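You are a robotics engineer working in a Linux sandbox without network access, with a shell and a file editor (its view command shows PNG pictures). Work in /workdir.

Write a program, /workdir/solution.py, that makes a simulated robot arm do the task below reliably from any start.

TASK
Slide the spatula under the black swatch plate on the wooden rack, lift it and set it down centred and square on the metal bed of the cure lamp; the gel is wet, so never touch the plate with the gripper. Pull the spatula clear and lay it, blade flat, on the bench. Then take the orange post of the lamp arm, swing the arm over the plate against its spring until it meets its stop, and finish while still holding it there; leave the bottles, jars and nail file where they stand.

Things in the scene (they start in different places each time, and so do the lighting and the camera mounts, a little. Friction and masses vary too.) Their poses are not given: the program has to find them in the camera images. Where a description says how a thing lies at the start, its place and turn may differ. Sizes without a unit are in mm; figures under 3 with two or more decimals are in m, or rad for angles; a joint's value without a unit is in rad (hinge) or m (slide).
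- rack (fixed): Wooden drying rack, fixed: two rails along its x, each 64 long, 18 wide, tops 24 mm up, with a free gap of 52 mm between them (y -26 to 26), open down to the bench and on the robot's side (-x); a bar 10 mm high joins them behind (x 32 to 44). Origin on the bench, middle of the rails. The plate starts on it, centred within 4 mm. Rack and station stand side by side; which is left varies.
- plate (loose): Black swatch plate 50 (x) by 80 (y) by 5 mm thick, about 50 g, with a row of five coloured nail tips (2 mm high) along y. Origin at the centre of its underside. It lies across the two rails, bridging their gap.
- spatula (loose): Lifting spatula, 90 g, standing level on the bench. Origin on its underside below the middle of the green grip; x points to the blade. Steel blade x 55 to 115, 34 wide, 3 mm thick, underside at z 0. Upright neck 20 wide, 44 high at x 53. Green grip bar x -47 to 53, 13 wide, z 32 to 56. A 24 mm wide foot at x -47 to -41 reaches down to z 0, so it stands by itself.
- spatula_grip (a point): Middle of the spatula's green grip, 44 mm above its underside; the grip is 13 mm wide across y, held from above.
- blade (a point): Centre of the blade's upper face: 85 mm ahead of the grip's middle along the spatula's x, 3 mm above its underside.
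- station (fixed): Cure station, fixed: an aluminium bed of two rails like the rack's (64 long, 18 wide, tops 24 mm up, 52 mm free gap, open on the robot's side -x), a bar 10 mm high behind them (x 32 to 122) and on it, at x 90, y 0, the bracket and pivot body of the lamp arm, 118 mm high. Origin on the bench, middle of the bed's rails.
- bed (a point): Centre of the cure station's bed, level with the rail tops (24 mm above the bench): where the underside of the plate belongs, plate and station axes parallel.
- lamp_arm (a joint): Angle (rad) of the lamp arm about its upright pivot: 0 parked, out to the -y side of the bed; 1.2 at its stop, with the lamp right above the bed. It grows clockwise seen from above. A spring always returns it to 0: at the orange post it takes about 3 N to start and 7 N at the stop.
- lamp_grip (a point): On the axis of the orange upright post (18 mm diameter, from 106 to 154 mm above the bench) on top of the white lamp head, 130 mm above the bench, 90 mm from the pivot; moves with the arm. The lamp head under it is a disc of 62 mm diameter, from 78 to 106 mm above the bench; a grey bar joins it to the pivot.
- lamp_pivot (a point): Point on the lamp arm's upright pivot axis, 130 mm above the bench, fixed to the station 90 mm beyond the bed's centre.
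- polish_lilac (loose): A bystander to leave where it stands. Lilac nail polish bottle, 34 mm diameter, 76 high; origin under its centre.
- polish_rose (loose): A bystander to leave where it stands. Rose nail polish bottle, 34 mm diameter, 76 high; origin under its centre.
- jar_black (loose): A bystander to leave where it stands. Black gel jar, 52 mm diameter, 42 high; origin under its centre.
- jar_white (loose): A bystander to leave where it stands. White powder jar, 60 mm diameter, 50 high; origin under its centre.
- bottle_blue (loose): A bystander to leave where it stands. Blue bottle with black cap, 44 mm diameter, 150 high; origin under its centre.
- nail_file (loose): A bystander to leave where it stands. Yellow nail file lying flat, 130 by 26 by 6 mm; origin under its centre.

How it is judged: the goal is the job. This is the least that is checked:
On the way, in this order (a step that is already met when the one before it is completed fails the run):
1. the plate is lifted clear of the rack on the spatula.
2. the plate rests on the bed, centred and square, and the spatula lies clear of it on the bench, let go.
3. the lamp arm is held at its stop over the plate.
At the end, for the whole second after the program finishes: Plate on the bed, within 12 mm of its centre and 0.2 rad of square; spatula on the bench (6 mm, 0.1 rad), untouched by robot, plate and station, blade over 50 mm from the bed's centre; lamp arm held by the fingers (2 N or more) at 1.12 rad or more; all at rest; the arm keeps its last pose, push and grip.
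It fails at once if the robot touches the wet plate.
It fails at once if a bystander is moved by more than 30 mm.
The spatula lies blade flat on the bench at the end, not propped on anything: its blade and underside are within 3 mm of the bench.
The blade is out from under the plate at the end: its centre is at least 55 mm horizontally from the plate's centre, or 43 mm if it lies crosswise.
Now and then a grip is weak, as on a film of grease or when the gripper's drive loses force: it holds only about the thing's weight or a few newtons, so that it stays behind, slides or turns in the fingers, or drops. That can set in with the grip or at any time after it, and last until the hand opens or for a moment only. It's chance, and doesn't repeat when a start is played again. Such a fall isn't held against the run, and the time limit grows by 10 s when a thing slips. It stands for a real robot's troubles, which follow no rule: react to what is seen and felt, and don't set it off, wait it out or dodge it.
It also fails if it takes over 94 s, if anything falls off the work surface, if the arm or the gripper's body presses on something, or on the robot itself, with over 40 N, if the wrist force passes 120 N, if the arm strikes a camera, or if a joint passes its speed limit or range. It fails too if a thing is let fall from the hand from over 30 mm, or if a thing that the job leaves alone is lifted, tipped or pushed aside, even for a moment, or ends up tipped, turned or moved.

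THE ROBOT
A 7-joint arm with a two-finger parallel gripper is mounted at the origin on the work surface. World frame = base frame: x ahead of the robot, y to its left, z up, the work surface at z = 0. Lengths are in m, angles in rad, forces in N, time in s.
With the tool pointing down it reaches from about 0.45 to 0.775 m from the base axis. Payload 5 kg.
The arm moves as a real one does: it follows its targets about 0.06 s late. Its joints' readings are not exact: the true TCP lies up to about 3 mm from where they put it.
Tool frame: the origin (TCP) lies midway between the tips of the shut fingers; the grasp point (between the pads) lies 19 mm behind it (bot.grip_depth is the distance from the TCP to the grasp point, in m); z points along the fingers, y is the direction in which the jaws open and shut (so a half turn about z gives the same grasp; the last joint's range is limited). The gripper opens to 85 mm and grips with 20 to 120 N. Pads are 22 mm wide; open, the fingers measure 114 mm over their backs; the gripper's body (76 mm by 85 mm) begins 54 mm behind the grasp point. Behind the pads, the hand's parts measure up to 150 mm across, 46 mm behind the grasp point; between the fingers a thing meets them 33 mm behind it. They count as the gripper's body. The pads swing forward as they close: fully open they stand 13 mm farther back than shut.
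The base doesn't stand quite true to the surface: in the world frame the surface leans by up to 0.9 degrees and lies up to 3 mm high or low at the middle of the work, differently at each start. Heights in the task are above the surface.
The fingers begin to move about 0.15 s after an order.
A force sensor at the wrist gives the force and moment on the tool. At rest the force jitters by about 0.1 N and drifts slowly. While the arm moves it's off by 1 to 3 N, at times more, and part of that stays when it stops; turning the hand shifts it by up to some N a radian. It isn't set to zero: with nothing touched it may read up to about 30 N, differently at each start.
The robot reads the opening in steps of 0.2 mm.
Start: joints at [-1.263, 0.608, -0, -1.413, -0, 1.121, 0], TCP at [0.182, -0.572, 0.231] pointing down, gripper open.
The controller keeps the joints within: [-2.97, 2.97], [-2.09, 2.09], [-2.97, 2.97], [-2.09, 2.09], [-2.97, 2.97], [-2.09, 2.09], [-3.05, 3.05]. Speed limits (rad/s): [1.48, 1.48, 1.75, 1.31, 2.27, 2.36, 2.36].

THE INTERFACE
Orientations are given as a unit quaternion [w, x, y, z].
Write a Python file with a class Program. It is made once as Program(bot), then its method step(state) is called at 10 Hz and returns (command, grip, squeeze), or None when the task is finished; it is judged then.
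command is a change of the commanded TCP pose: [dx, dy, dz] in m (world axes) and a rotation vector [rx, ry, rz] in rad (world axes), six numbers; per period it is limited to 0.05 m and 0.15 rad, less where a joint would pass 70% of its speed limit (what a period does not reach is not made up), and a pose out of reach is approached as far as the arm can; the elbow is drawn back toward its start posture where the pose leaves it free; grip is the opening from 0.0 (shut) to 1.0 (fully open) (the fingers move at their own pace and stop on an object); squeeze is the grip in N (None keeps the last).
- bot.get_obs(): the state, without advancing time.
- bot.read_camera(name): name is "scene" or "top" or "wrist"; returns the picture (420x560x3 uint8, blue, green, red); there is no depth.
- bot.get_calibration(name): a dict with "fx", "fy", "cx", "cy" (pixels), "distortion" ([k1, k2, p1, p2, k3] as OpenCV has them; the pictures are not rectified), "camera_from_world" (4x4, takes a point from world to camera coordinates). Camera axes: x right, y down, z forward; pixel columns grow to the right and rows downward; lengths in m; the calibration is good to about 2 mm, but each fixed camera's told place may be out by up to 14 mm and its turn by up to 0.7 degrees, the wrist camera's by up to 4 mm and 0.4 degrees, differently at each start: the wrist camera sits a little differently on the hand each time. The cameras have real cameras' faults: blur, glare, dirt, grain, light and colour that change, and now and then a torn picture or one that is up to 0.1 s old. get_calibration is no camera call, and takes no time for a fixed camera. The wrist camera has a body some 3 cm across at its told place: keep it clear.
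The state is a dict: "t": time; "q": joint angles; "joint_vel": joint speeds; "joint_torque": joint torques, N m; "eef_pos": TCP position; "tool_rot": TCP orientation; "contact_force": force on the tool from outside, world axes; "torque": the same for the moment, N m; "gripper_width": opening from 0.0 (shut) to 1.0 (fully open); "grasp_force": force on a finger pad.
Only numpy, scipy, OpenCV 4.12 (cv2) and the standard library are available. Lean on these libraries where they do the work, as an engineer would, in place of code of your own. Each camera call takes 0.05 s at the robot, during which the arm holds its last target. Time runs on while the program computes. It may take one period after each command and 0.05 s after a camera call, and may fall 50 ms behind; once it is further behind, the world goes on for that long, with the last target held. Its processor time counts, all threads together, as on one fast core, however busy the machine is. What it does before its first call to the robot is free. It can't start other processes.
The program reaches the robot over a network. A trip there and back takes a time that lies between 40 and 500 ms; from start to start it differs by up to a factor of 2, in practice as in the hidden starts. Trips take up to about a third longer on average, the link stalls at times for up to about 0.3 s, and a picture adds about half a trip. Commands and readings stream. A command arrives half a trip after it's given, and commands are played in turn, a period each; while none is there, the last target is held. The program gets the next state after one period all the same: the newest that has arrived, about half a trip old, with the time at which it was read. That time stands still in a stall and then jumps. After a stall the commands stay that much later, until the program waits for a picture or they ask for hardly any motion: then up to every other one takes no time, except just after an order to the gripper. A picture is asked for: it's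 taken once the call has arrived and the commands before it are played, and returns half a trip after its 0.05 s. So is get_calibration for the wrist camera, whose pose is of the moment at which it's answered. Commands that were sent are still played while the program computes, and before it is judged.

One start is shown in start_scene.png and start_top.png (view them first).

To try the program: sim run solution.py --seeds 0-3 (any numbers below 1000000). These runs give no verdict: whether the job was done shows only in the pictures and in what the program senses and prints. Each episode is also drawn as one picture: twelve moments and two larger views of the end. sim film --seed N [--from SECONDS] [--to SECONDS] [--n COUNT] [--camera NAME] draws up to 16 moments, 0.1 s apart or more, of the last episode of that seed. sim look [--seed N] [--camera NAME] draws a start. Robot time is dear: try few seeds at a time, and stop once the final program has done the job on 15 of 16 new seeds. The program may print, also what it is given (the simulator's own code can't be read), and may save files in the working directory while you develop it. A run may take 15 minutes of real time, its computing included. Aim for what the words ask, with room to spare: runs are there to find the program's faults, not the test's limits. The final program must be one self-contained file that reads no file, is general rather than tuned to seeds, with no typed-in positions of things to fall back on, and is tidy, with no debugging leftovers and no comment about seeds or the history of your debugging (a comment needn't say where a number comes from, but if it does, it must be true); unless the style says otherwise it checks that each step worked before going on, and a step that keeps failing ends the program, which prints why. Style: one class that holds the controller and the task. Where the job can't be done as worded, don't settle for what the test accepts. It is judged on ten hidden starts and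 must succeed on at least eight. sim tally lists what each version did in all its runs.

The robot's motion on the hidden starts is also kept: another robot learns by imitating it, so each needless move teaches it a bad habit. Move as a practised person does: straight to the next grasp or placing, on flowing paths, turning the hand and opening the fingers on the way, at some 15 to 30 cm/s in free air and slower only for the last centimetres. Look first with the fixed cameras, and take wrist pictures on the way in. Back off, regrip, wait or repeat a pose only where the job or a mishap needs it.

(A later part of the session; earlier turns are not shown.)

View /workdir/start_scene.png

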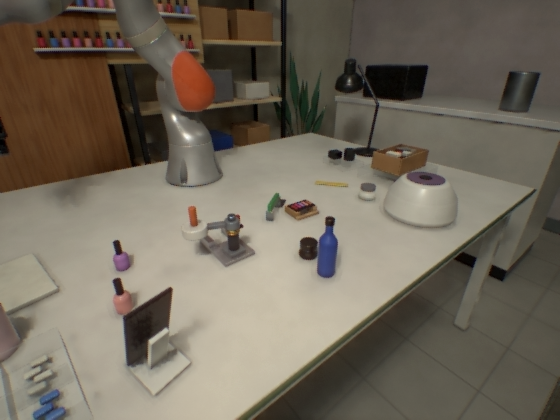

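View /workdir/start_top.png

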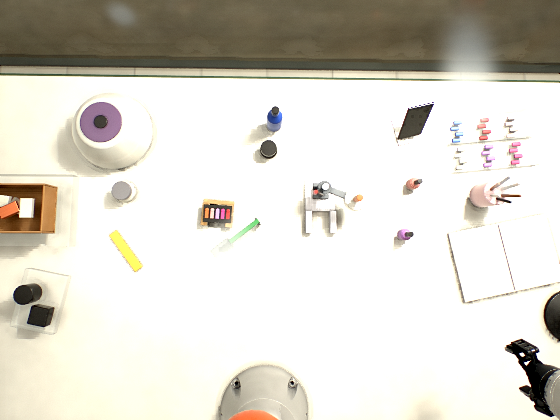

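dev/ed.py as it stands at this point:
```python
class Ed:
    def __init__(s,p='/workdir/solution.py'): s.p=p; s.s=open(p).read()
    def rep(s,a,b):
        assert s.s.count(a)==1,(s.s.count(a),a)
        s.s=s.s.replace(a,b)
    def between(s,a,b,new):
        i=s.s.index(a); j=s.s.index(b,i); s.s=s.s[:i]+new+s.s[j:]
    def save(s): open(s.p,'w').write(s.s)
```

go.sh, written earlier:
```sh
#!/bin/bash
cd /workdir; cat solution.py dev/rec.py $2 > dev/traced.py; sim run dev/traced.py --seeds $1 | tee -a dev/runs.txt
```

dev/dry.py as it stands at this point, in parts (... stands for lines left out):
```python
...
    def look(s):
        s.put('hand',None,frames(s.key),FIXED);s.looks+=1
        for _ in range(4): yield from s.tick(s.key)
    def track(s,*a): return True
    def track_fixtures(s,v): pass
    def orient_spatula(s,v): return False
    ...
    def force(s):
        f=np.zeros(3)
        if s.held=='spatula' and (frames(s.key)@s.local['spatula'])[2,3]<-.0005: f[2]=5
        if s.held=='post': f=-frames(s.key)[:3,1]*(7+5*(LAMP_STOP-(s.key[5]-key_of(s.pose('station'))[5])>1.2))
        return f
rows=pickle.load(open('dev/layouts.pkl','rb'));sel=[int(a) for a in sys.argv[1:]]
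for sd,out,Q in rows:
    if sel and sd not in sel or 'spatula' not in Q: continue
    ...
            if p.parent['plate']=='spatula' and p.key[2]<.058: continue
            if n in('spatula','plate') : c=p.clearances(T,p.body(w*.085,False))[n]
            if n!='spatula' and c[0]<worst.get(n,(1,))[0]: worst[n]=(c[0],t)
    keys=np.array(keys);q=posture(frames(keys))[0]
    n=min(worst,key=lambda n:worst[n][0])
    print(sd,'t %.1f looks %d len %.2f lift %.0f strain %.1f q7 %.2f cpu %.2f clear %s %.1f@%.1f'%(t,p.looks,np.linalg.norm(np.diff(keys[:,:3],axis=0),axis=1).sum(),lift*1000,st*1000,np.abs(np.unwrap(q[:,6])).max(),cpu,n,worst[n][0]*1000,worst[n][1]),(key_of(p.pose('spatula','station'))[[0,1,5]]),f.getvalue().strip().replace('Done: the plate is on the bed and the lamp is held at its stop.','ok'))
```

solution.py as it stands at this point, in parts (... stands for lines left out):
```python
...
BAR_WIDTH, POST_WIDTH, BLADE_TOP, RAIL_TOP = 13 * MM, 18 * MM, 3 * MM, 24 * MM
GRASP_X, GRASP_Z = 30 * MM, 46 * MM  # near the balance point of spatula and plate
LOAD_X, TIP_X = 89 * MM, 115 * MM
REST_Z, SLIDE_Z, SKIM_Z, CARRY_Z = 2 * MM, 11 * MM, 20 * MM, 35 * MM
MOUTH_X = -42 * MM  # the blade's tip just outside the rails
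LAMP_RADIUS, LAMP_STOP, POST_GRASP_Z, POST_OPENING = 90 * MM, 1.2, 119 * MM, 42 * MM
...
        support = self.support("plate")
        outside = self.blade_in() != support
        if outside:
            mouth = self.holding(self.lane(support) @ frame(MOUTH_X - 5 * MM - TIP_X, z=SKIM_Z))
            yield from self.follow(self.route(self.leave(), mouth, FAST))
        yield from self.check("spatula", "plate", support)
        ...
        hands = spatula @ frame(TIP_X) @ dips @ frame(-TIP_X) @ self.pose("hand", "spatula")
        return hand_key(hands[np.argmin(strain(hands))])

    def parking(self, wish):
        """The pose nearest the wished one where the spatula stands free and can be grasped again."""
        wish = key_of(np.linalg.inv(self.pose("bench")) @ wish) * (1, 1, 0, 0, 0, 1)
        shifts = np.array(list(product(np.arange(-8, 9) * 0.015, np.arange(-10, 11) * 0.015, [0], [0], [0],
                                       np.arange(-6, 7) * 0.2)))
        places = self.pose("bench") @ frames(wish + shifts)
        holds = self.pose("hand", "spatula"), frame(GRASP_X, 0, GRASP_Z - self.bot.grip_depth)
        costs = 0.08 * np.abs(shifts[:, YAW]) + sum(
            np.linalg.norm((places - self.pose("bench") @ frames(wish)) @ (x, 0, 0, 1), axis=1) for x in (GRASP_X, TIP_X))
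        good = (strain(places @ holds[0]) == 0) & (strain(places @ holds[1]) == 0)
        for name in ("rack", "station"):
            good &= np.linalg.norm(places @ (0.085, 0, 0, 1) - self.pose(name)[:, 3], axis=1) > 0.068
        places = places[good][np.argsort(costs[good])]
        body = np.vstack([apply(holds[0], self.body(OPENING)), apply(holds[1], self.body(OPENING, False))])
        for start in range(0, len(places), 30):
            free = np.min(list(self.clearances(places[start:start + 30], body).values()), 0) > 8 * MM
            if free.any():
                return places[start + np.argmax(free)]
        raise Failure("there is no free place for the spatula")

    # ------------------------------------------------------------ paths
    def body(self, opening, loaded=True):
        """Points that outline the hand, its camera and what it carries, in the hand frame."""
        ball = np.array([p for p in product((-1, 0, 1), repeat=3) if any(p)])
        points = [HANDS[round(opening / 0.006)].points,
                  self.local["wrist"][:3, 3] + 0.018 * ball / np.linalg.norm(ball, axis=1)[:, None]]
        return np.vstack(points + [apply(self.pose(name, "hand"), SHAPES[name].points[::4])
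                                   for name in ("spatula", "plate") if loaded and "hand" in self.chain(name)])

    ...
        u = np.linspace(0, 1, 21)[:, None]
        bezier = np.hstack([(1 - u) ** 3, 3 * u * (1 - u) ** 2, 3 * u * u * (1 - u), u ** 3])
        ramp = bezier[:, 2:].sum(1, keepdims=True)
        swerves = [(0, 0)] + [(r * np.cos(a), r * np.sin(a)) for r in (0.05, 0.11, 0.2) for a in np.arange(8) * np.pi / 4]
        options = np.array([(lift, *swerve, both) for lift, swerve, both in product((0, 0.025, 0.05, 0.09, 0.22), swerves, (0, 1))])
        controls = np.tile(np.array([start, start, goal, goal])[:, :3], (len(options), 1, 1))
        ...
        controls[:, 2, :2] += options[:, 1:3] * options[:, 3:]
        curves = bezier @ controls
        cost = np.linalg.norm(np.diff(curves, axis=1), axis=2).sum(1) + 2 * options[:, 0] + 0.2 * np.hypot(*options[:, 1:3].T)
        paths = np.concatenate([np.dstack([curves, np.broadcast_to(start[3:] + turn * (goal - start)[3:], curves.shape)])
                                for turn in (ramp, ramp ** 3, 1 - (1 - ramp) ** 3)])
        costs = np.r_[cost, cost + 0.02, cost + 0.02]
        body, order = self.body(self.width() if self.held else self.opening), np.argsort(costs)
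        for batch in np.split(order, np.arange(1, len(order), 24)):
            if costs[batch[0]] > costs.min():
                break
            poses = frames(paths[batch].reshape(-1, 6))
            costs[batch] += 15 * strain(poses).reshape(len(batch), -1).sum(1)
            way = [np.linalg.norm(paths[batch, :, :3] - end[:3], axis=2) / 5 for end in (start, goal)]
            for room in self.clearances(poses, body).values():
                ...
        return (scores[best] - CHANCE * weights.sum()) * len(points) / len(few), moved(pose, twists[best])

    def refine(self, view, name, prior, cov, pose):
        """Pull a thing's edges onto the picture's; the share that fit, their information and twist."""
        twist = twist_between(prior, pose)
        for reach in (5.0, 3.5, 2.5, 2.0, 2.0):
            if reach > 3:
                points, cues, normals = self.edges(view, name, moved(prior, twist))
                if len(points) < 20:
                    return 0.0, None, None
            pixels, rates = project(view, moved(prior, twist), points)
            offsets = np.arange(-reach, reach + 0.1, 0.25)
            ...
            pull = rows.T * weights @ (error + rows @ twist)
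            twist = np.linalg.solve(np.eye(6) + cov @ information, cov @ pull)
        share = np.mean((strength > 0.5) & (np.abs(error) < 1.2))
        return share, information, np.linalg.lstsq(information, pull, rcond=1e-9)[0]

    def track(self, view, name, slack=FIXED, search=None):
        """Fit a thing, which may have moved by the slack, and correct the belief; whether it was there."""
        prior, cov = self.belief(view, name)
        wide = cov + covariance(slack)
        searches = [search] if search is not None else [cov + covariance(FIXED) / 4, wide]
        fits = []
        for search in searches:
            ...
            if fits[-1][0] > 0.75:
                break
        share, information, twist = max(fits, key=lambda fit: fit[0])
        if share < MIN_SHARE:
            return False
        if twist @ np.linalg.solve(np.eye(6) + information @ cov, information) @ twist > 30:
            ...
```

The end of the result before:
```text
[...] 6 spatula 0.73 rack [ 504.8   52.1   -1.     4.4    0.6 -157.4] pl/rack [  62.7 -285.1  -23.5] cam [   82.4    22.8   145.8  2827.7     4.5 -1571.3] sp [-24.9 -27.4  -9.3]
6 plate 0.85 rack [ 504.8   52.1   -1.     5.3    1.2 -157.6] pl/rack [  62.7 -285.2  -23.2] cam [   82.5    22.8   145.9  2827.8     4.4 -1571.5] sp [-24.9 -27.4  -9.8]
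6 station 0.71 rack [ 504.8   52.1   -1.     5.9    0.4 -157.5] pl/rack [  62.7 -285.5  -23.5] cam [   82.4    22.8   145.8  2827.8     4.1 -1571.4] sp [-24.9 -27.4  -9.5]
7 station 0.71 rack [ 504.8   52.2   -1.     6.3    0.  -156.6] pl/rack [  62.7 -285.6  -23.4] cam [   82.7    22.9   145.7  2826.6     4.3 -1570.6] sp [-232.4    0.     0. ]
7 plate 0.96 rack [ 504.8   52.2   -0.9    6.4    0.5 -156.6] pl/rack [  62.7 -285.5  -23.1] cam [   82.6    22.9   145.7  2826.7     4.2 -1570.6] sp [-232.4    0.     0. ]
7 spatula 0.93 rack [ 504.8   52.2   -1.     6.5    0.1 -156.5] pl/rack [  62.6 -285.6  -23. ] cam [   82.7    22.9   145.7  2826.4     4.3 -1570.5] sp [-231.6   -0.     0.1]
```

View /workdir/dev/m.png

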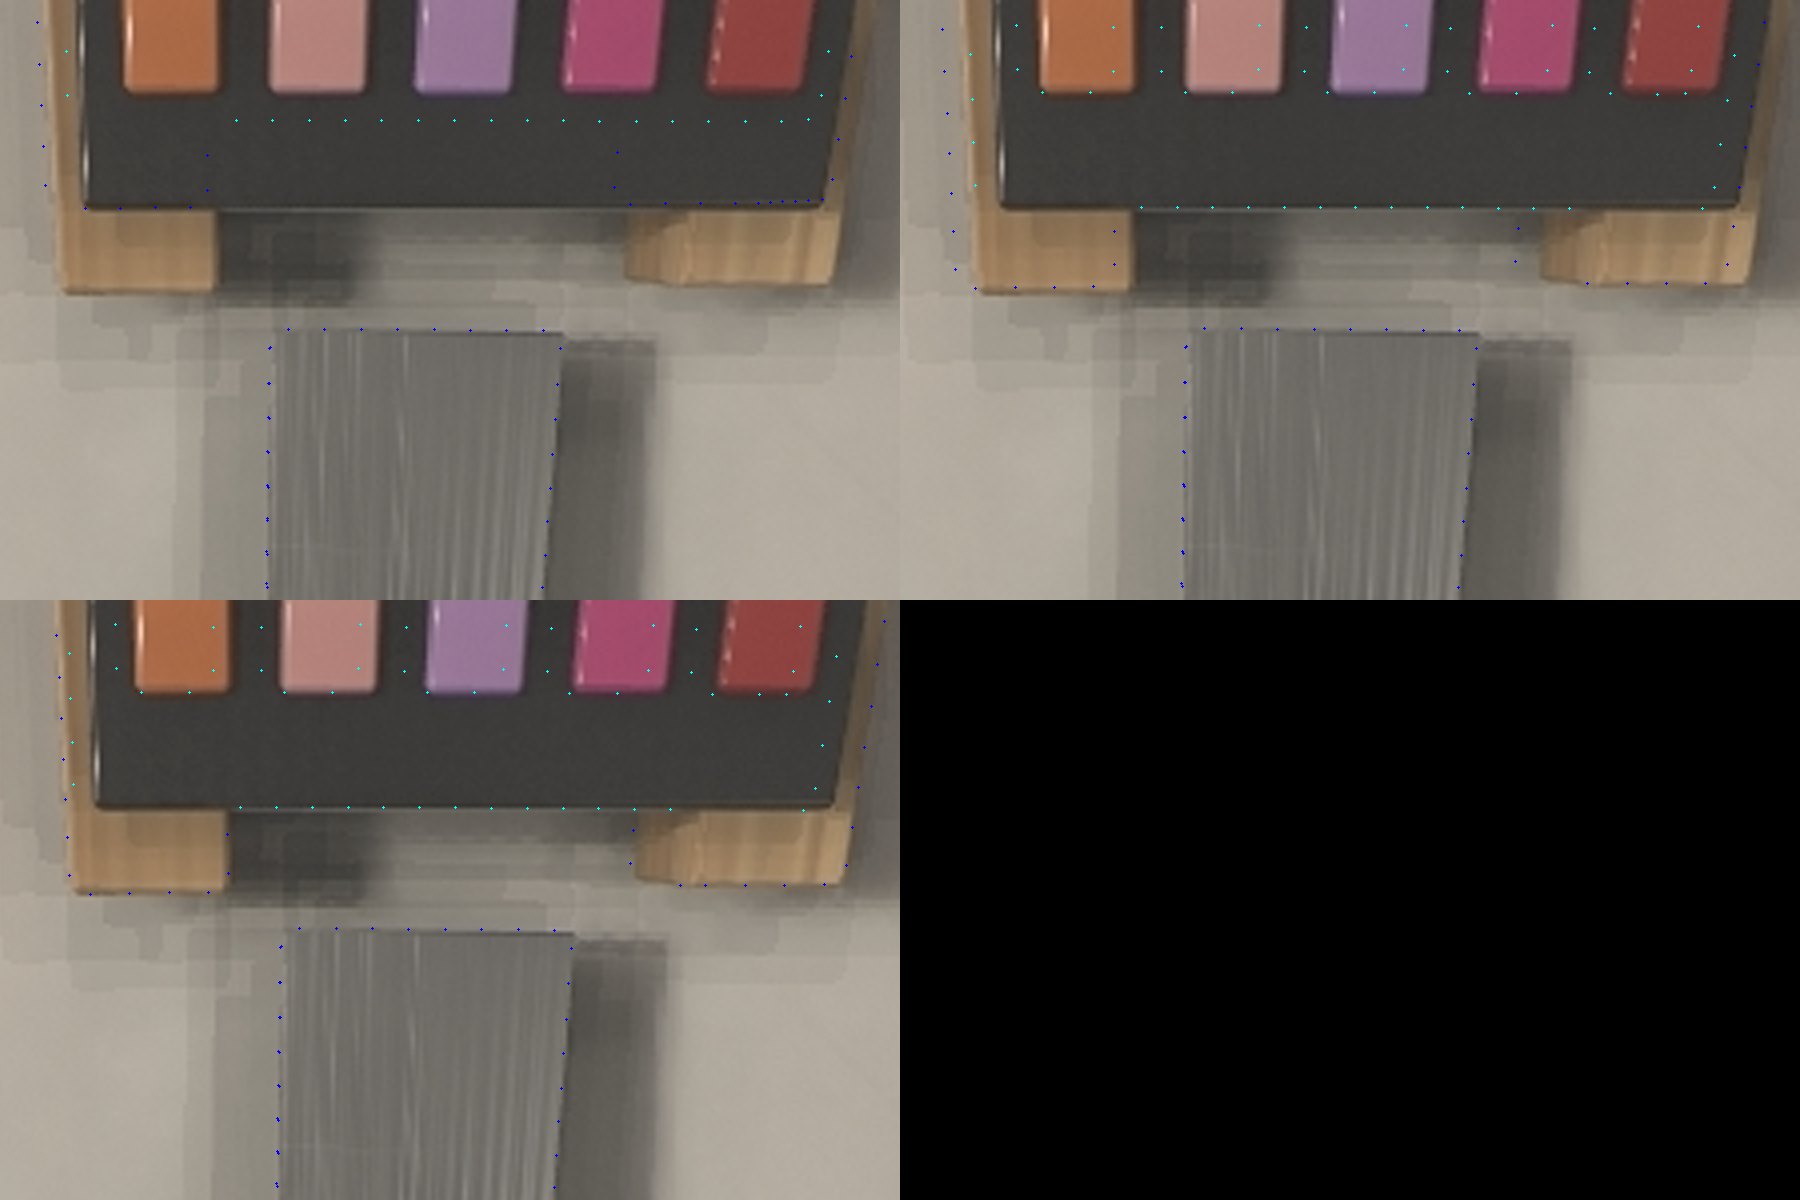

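```bash
cd /workdir; python3 - <<'E'
import sys; sys.path.insert(0,'dev')
from ed import Ed
e=Ed()
e.between("        searches = [search] if","        if share < MIN_SHARE:",'''        searches = [cov + covariance(FIXED) / 4, wide] if search is None else [search]
        share, start = 0.0, prior
        for search in searches + [covariance(FIXED)]:
            fit = self.refine(view, name, prior, wide, self.scan(view, name, start, search)[1])
            if fit[0] > share:
                share, information, twist, start = fit
            if share > 0.8:
                break
''')
e.rep("return 0.0, None, None","return 0.0, None, None, None")
e.rep("np.linalg.lstsq(information, pull, rcond=1e-9)[0]","np.linalg.lstsq(information, pull, rcond=1e-9)[0], moved(prior, twist)")
e.rep("the share that fit, their information and twist.","the share that fit, their information and twist, the pose.")
e.rep("SKIM_Z, CARRY_Z = 2 * MM, 11 * MM, 20 * MM, 35 * MM","SKIM_Z, PEEK_Z, CARRY_Z = 2 * MM, 11 * MM, 20 * MM, 30 * MM, 38 * MM")
e.rep("frame(MOUTH_X - 5 * MM - TIP_X, z=SKIM_Z)","frame(MOUTH_X - 3 * MM - TIP_X, z=PEEK_Z)")
e.rep("for r in (0.05, 0.11, 0.2)","for r in (0.02, 0.05, 0.11, 0.2)")
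e.between("        paths = np.concatenate([np.dstack","        body, order =",'''        paths, costs = [], []
        for turn, pivot, extra in ((ramp, 0, 0), (ramp, TIP_X - GRASP_X, 0.005), (ramp ** 3, 0, 0.02), (1 - (1 - ramp) ** 3, 0, 0.02)):
            keys = np.hstack([np.zeros((len(u), 3)), start[3:] + turn * (goal - start)[3:]])
            arms = pivot * frames(keys)[:, :3, X]
            keys[:, :3] = arms[0] + ramp * (arms[-1] - arms[0]) - arms
            paths.append(keys + np.dstack([curves, 0 * curves]))
            costs.append(cost + extra)
        paths, costs = np.concatenate(paths), np.concatenate(costs)
''')
e.save()
e=Ed('dev/dry.py')
e.rep("    def track(s,*a)","""    def settle(s):
        for _ in range(4): yield from s.tick(s.key)
    def in_view(s,*a): return False
    def track(s,*a)""")
e.rep("(7+5*(LAMP_STOP-(s.key[5]-key_of(s.pose('station'))[5])>1.2))","(7+5*(LAMP_STOP-(s.key[5]-key_of(s.pose('station'))[5])>1.19))")
e.rep("keys=np.array(keys);","keys=np.array(keys);allk[sd]=(keys,Q);")
e.rep("rows=pickle","allk={};rows=pickle")
e.s+='''
ims=[]
for sd,(k,Q) in list(allk.items())[:20]:
    im=np.full((440,480,3),255,np.uint8);px=lambda P:np.c_[240-P[:,1]*750,420-(P[:,0]-.26)*750].astype(np.int32)
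    for n in Q:
        if n in SHAPES:
            for u in px(apply(Q[n],SHAPES[n].points)): cv2.circle(im,tuple(u.tolist()),0,(0,150,0) if n=='spatula' else (120,120,120))
    U=px(k)
    for a,b,z in zip(U,U[1:],k[:,2]): cv2.line(im,tuple(a.tolist()),tuple(b.tolist()),(255,0,0) if z>.1 else (0,160,255) if z>.07 else (0,0,255),1,cv2.LINE_AA)
    cv2.putText(im,str(sd),(5,25),0,.8,(0,0,0),2);ims.append(im)
while len(ims)%4: ims.append(ims[0]*0)
cv2.imwrite('dev/m.png',np.vstack([np.hstack(ims[r:r+4]) for r in range(0,len(ims),4)]))
'''
e.save()
E
OMP_NUM_THREADS=1 python3 dev/dry.py 0 2 5 6 9 11 15 17 20 22 23 26 29 55 82 134
```

View /workdir/dev/m.png

```text
0 t 22.3 looks 6 len 2.32 lift 47 strain 0.5 q7 2.90 cpu 0.29 clear rack 4.6@9.6 [-0.132 -0.062  0.8  ] ok
2 t 20.9 looks 6 len 1.98 lift 54 strain 0.0 q7 2.85 cpu 0.06 clear rack 5.0@9.1 [-0.157 -0.     0.   ] ok
5 t 25.7 looks 7 len 2.50 lift 56 strain 0.0 q7 2.78 cpu 0.27 clear rack 3.6@13.3 [-0.157  0.    -0.   ] ok
6 t 21.1 looks 6 len 2.20 lift 47 strain 0.0 q7 1.43 cpu 0.08 clear rack 5.5@9.4 [-0.157  0.    -0.   ] ok
9 t 19.6 looks 6 len 1.95 lift 50 strain 0.0 q7 1.15 cpu 0.07 clear station 6.0@12.6 [-0.157  0.     0.   ] ok
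11 t 20.6 looks 6 len 2.04 lift 72 strain 0.0 q7 1.62 cpu 0.07 clear rack 5.2@8.3 [-0.145 -0.074  0.6  ] ok
15 t 22.2 looks 6 len 2.29 lift 48 strain 0.0 q7 2.38 cpu 0.07 clear rack 3.6@9.8 [-0.154 -0.03   0.2  ] ok
17 t 20.8 looks 6 len 2.11 lift 59 strain 0.1 q7 1.74 cpu 0.12 clear station 6.0@13.7 [-0.157 -0.03   0.   ] ok
20 t 21.0 looks 6 len 2.00 lift 81 strain 0.2 q7 1.24 cpu 0.43 clear station 6.0@12.5 [-0.132  0.057 -0.8  ] ok
22 t 26.5 looks 7 len 2.27 lift 38 strain 0.0 q7 3.07 cpu 0.54 clear station 3.0@5.5 [-0.157  0.     0.   ] ok
23 t 20.4 looks 6 len 2.12 lift 47 strain 0.0 q7 1.45 cpu 0.09 clear station 6.0@13.4 [-0.155 -0.015  0.2  ] ok
26 t 20.7 looks 6 len 2.01 lift 49 strain 0.0 q7 1.40 cpu 0.35 clear station 6.0@13.3 [-0.132 -0.072  0.   ] ok
29 t 21.2 looks 6 len 2.30 lift 67 strain 0.0 q7 1.68 cpu 0.12 clear station 6.0@14.1 [-0.155 -0.045  0.   ] ok
55 t 25.1 looks 7 len 2.27 lift 38 strain 0.0 q7 2.57 cpu 0.21 clear station -0.1@5.0 [-0.157  0.     0.   ] ok
82 t 26.2 looks 7 len 2.61 lift 56 strain 0.7 q7 2.05 cpu 0.68 clear rack 4.5@7.7 [-0.157  0.    -0.   ] ok
134 t 25.5 looks 7 len 2.29 lift 49 strain 0.0 q7 2.80 cpu 0.37 clear station 4.8@4.2 [-0.138  0.074 -0.   ] ok
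```

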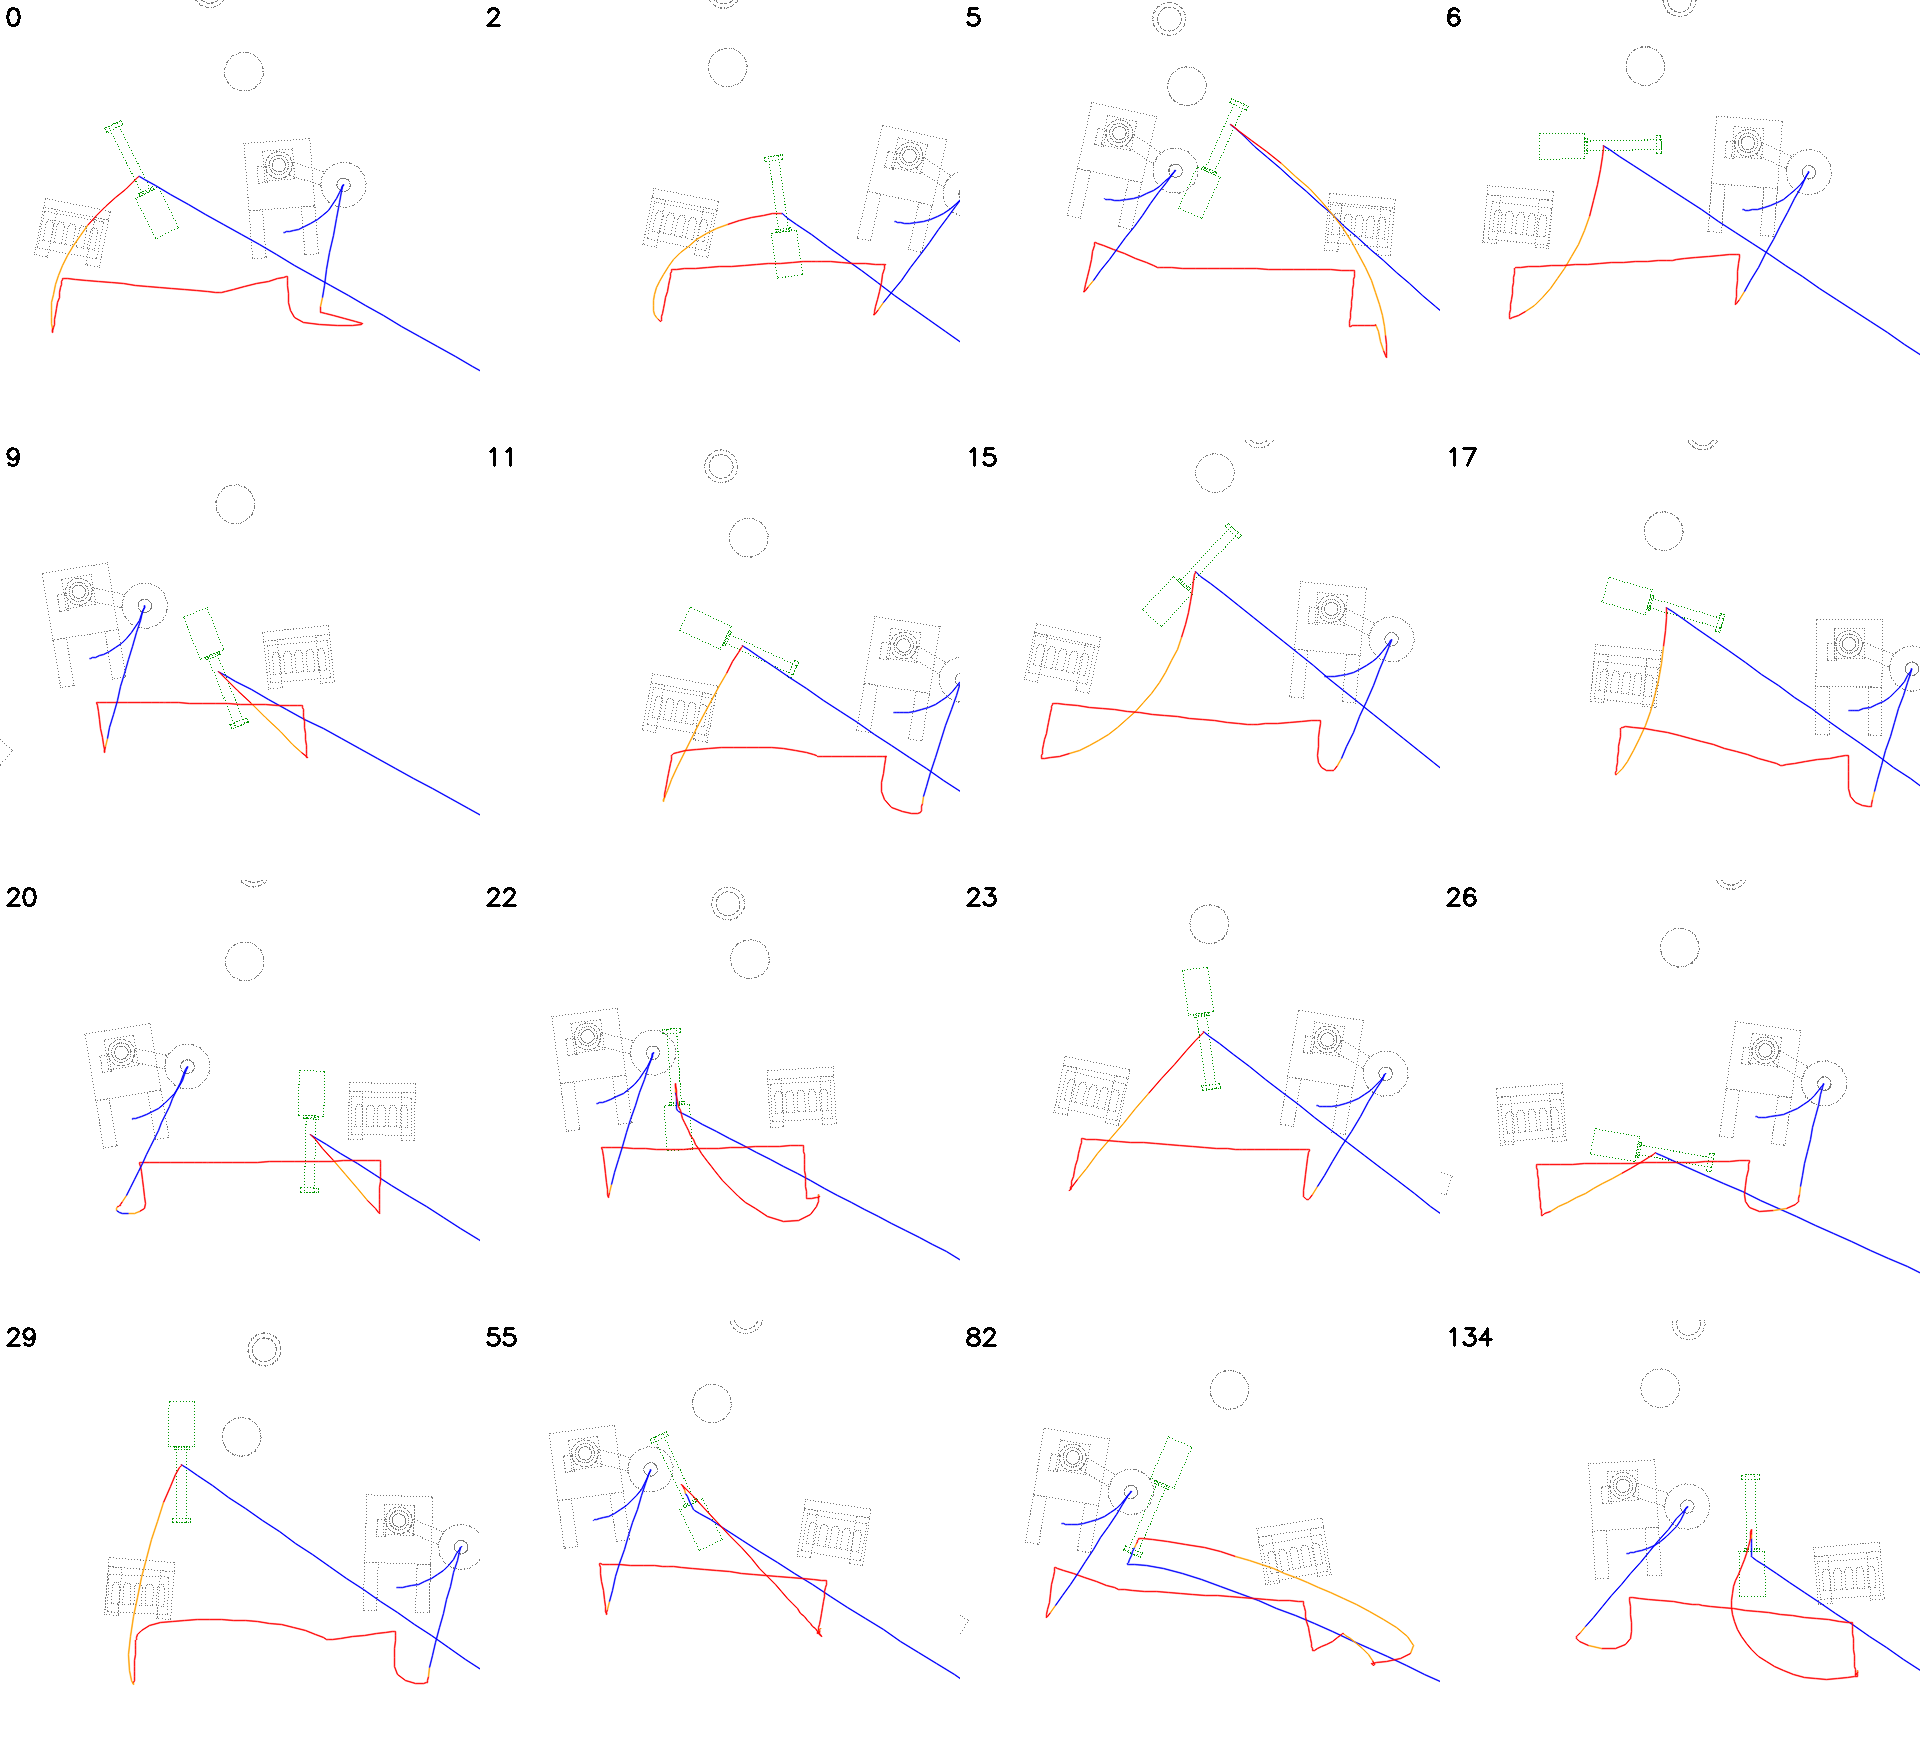

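```bash
cd /workdir; python3 - <<'E'
import sys; sys.path.insert(0,'dev')
from ed import Ed
e=Ed()
e.between("    def parking(self, wish):","    # ------------------------------------------------------------ paths",'''    def parking(self, wish):
        """The place nearest the wished one, and in the clear from it, where the spatula can stand and be taken."""
        bench = self.pose("bench")
        tip = key_of(np.linalg.inv(bench) @ wish @ frame(TIP_X)) * (1, 1, 0, 0, 0, 1)
        steps = np.arange(-9, 10)
        shifts = np.array(list(product(0.014 * steps, 0.014 * steps, [0], [0], [0], 0.14 * steps)))
        places = bench @ frames(tip + shifts) @ frame(-TIP_X)
        holds = self.pose("hand", "spatula"), frame(GRASP_X, 0, GRASP_Z - self.bot.grip_depth)
        costs = 0.06 * np.abs(shifts[:, YAW]) + sum(
            np.linalg.norm((places - places[len(places) // 2]) @ (x, 0, 0, 1), axis=1) for x in (GRASP_X, TIP_X))
        body = np.vstack([apply(holds[0], self.body(OPENING)), apply(holds[1], self.body(OPENING, False))])

        def room(poses):
            return np.min(list(self.clearances(poses, body).values()), 0)

        on_the_way = min(6 * MM, room(places[len(places) // 2]) - 2 * MM)
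        for batch in np.array_split(np.argsort(costs), 100):
            batch = batch[strain(places[batch] @ holds[0]) + strain(places[batch] @ holds[1]) == 0]
            for i in batch[room(places[batch]) > 8 * MM] if len(batch) else ():
                blade = places[i] @ (0.085, 0, 0, 1)
                way = bench @ frames(tip + np.outer((0.2, 0.4, 0.6, 0.8), shifts[i])) @ frame(-TIP_X)
                if room(way).min() >= on_the_way and all(
                        np.linalg.norm(blade - self.pose(name)[:, 3]) > 0.068 for name in ("rack", "station")):
                    return places[i]
        raise Failure("there is no free place for the spatula")

''')
e.rep("costs[batch] += 15 * strain(poses).reshape(len(batch), -1).sum(1)","costs[batch] += 15 * np.maximum(strain(poses) - 3 * MM, 0).reshape(len(batch), -1).sum(1)")
e.save()
E
OMP_NUM_THREADS=1 python3 dev/dry.py 0 11 15 17 20 22 26 29 37 55 82 130 134 148 156 79; dev/go.sh 5,22,55,37
```

View /workdir/dev/m.png

```text
0 t 22.2 looks 6 len 2.25 lift 47 strain 0.0 q7 2.90 cpu 0.26 clear rack 4.6@9.6 [-0.132 -0.071  0.84 ] ok
11 t 20.5 looks 6 len 2.03 lift 72 strain 1.0 q7 1.62 cpu 0.08 clear rack 5.2@8.3 [-0.139 -0.061  0.56 ] ok
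15 t 22.3 looks 6 len 2.29 lift 48 strain 0.0 q7 2.38 cpu 0.07 clear rack 3.6@9.8 [-0.153 -0.032  0.28 ] ok
17 t 20.7 looks 6 len 2.10 lift 59 strain 3.1 q7 1.74 cpu 0.07 clear station 6.0@13.6 [-0.153 -0.032  0.28 ] ok
20 t 20.4 looks 6 len 1.91 lift 46 strain 5.3 q7 1.24 cpu 0.47 clear station 6.0@12.5 [-0.139  0.061 -0.56 ] ok
22 t 26.1 looks 7 len 2.32 lift 56 strain 1.7 q7 3.07 cpu 0.48 clear station 3.0@5.5 [-0.157  0.     0.   ] ok
26 t 21.1 looks 6 len 2.01 lift 55 strain 2.8 q7 1.40 cpu 0.31 clear station 6.0@13.4 [-0.122 -0.084  0.98 ] ok
29 t 21.2 looks 6 len 2.28 lift 67 strain 3.3 q7 1.68 cpu 0.12 clear station 6.0@14.0 [-0.147 -0.047  0.42 ] ok
37 t 26.0 looks 7 len 2.14 lift 38 strain 3.7 q7 2.81 cpu 0.08 clear rack 5.9@12.7 [-0.153  0.032 -0.28 ] ok
55 t 25.1 looks 7 len 2.27 lift 38 strain 0.0 q7 2.57 cpu 0.21 clear station -0.1@5.0 [-0.157  0.     0.   ] ok
79 t 27.3 looks 7 len 2.60 lift 86 strain 5.0 q7 2.14 cpu 0.57 clear rack 5.3@15.3 [-0.157  0.    -0.   ] ok
82 t 26.3 looks 7 len 2.54 lift 86 strain 0.2 q7 2.11 cpu 0.59 clear station 4.7@5.4 [-0.157  0.    -0.   ] ok
130 t 24.2 looks 6 len 2.07 lift 62 strain 2.9 q7 3.04 cpu 0.37 clear station -5.7@5.3 [-0.105  0.075 -1.12 ] ok
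134 t 26.6 looks 7 len 2.28 lift 55 strain 1.2 q7 2.80 cpu 0.33 clear station 4.8@4.2 [-0.121  0.082 -0.98 ] ok
148 t 24.4 looks 7 len 2.24 lift 55 strain 1.0 q7 1.94 cpu 0.33 clear rack 4.8@11.9 [-0.153  0.032 -0.28 ] ok
156 t 24.3 looks 7 len 2.25 lift 85 strain 3.3 q7 1.45 cpu 0.67 clear rack 5.6@10.8 [-0.098 -0.159  1.12 ] ok
seed 5: ran (49.85 s, 2.6 s of it while the program computed)
  peaks (forces smoothed over 0.04 s; joint_speed as a share of its limit): {'wrist_N': 7.84, 'joint_speed': 0.46}
  printed:
    15.0 s: the plate is not where it should be
    23.4 s: the plate is not where it should be
    31.8 s: the plate is not where it should be
    40.2 s: the plate is not where it should be
    48.5 s: the plate is not where it should be
    Stopped: move_plate failed 5 times, lastly because the plate is not where it should be
    LOG dev/data/run_17992199691_19429.pkl | plate on bed [  28.7 -337.6   24.4   -1.3   -0.3   88.3] | end force [0. 0. 0.] width 12.5
    |t |s pl100 sp90 st80 ja100 bo100 fi98 ra90 |w pl91 ra78 st64 sp67 |w pl93 sp82 |w sp74 pl!0 ra96 |w sp73 pl!0 ra100 |w sp74 pl!0 ra100 |w sp73 |w sp80 pl100(48) pl100 |w pl100 sp76 |w sp77 pl!0 ra100 |w sp75 pl!0 ra100 |w sp78 pl!0 ra100 |w sp76 |w sp80 pl100(50) pl100 |w pl100 sp81 |w sp76 pl!0 ra100 |w sp76 pl!0 ra96 |w sp75 pl!0 ra100 |w sp77 |w sp74 pl100(52) pl100 |w pl100 sp81 |w sp76 pl!0 ra100 |w sp77 pl!0 ra100 |w sp76 pl!0 ra96 |w sp77 |w sp84 pl100(56) pl100 |w pl100 sp77 |w sp82(28) pl!0 ra96 |w sp76(19) pl!0 ra96 |w sp80(28) pl!0 ra84
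seed 22: ran (34.18 s, 1.61 s of it while the program computed)
  peaks (forces smoothed over 0.04 s; joint_speed as a share of its limit): {'wrist_N': 57.56, 'joint_speed': 0.64}
  printed:
    9.5 s: the hand has bumped into something
    Done: the plate is on the bed and the lamp is held at its stop.
    LOG dev/data/run_17992199690_19425.pkl | plate on bed [ 0.5  1.3 23.9 -0.6 -1.2  1.2] | end force [ 13.4 -11.5  -2. ] width 17.1
    |t |s pl90 sp80 st81 ja100 bo100 fi100 ra91 |w pl93 ra80 st77 sp84 |w sp94 |w sp87(13) pl95(79) pl96 |w pl95 sp80 |w sp87 pl94 ra96 |w sp77 pl84 |w sp75 pl84 st81 |w sp86 pl76 st84 |w st75 pl93 sp82
seed 55: ran (31.71 s, 1.06 s of it while the program computed)
  peaks (forces smoothed over 0.04 s; joint_speed as a share of its limit): {'wrist_N': 49.47, 'joint_speed': 0.55}
  printed:
    Done: the plate is on the bed and the lamp is held at its stop.
    LOG dev/data/run_17992199692_19430.pkl | plate on bed [ 0.7  0.7 24.1 -0.8 -0.3 -4. ] | end force [ 13.6 -13.2  -3. ] width 17.1
    |t |s pl89 sp87 st82 ja100 bo100 fi100 ra84 |w st76 sp87 |w pl91 sp84 |w sp88 pl94 ra100 |w sp82 pl88 |w sp73 pl84 st85 |w sp72 pl78 st85 |w st72 pl88 sp86
seed 37: ran (35.8 s, 1.43 s of it while the program computed)
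  peaks (forces smoothed over 0.04 s; joint_speed as a share of its limit): {'wrist_N': 17.69, 'joint_speed': 0.55}
  printed:
    13.2 s: the grip has gone weak
    Done: the plate is on the bed and the lamp is held at its stop.
    LOG dev/data/run_17992199691_19426.pkl | plate on bed [ 0.   1.6 24.2 -0.9 -1.   0.8] | end force [  9.  -14.4  -2.8] width 17.1
    |t |s pl97 sp92 st80 ja100 bo95 fi83 ra95 |w pl89 ra77 st71 sp75 |w pl97 sp68 |w sp83 pl86 ra82 |w sp85 |w sp97 pl95(58) pl95 |w pl96 ra74(12) sp95 |w sp82 pl86 ra85 |w sp83 pl86 |w sp76 pl86 st67 |w sp80 pl76 st82 |w st68 pl87 sp90
seed 5 drawn, picture: /workdir/pics/film_9_5.png
seed 22 drawn, picture: /workdir/pics/film_9_22.png
seed 37 drawn, picture: /workdir/pics/film_9_37.png
seed 55 drawn, picture: /workdir/pics/film_9_55.png
4 run
```

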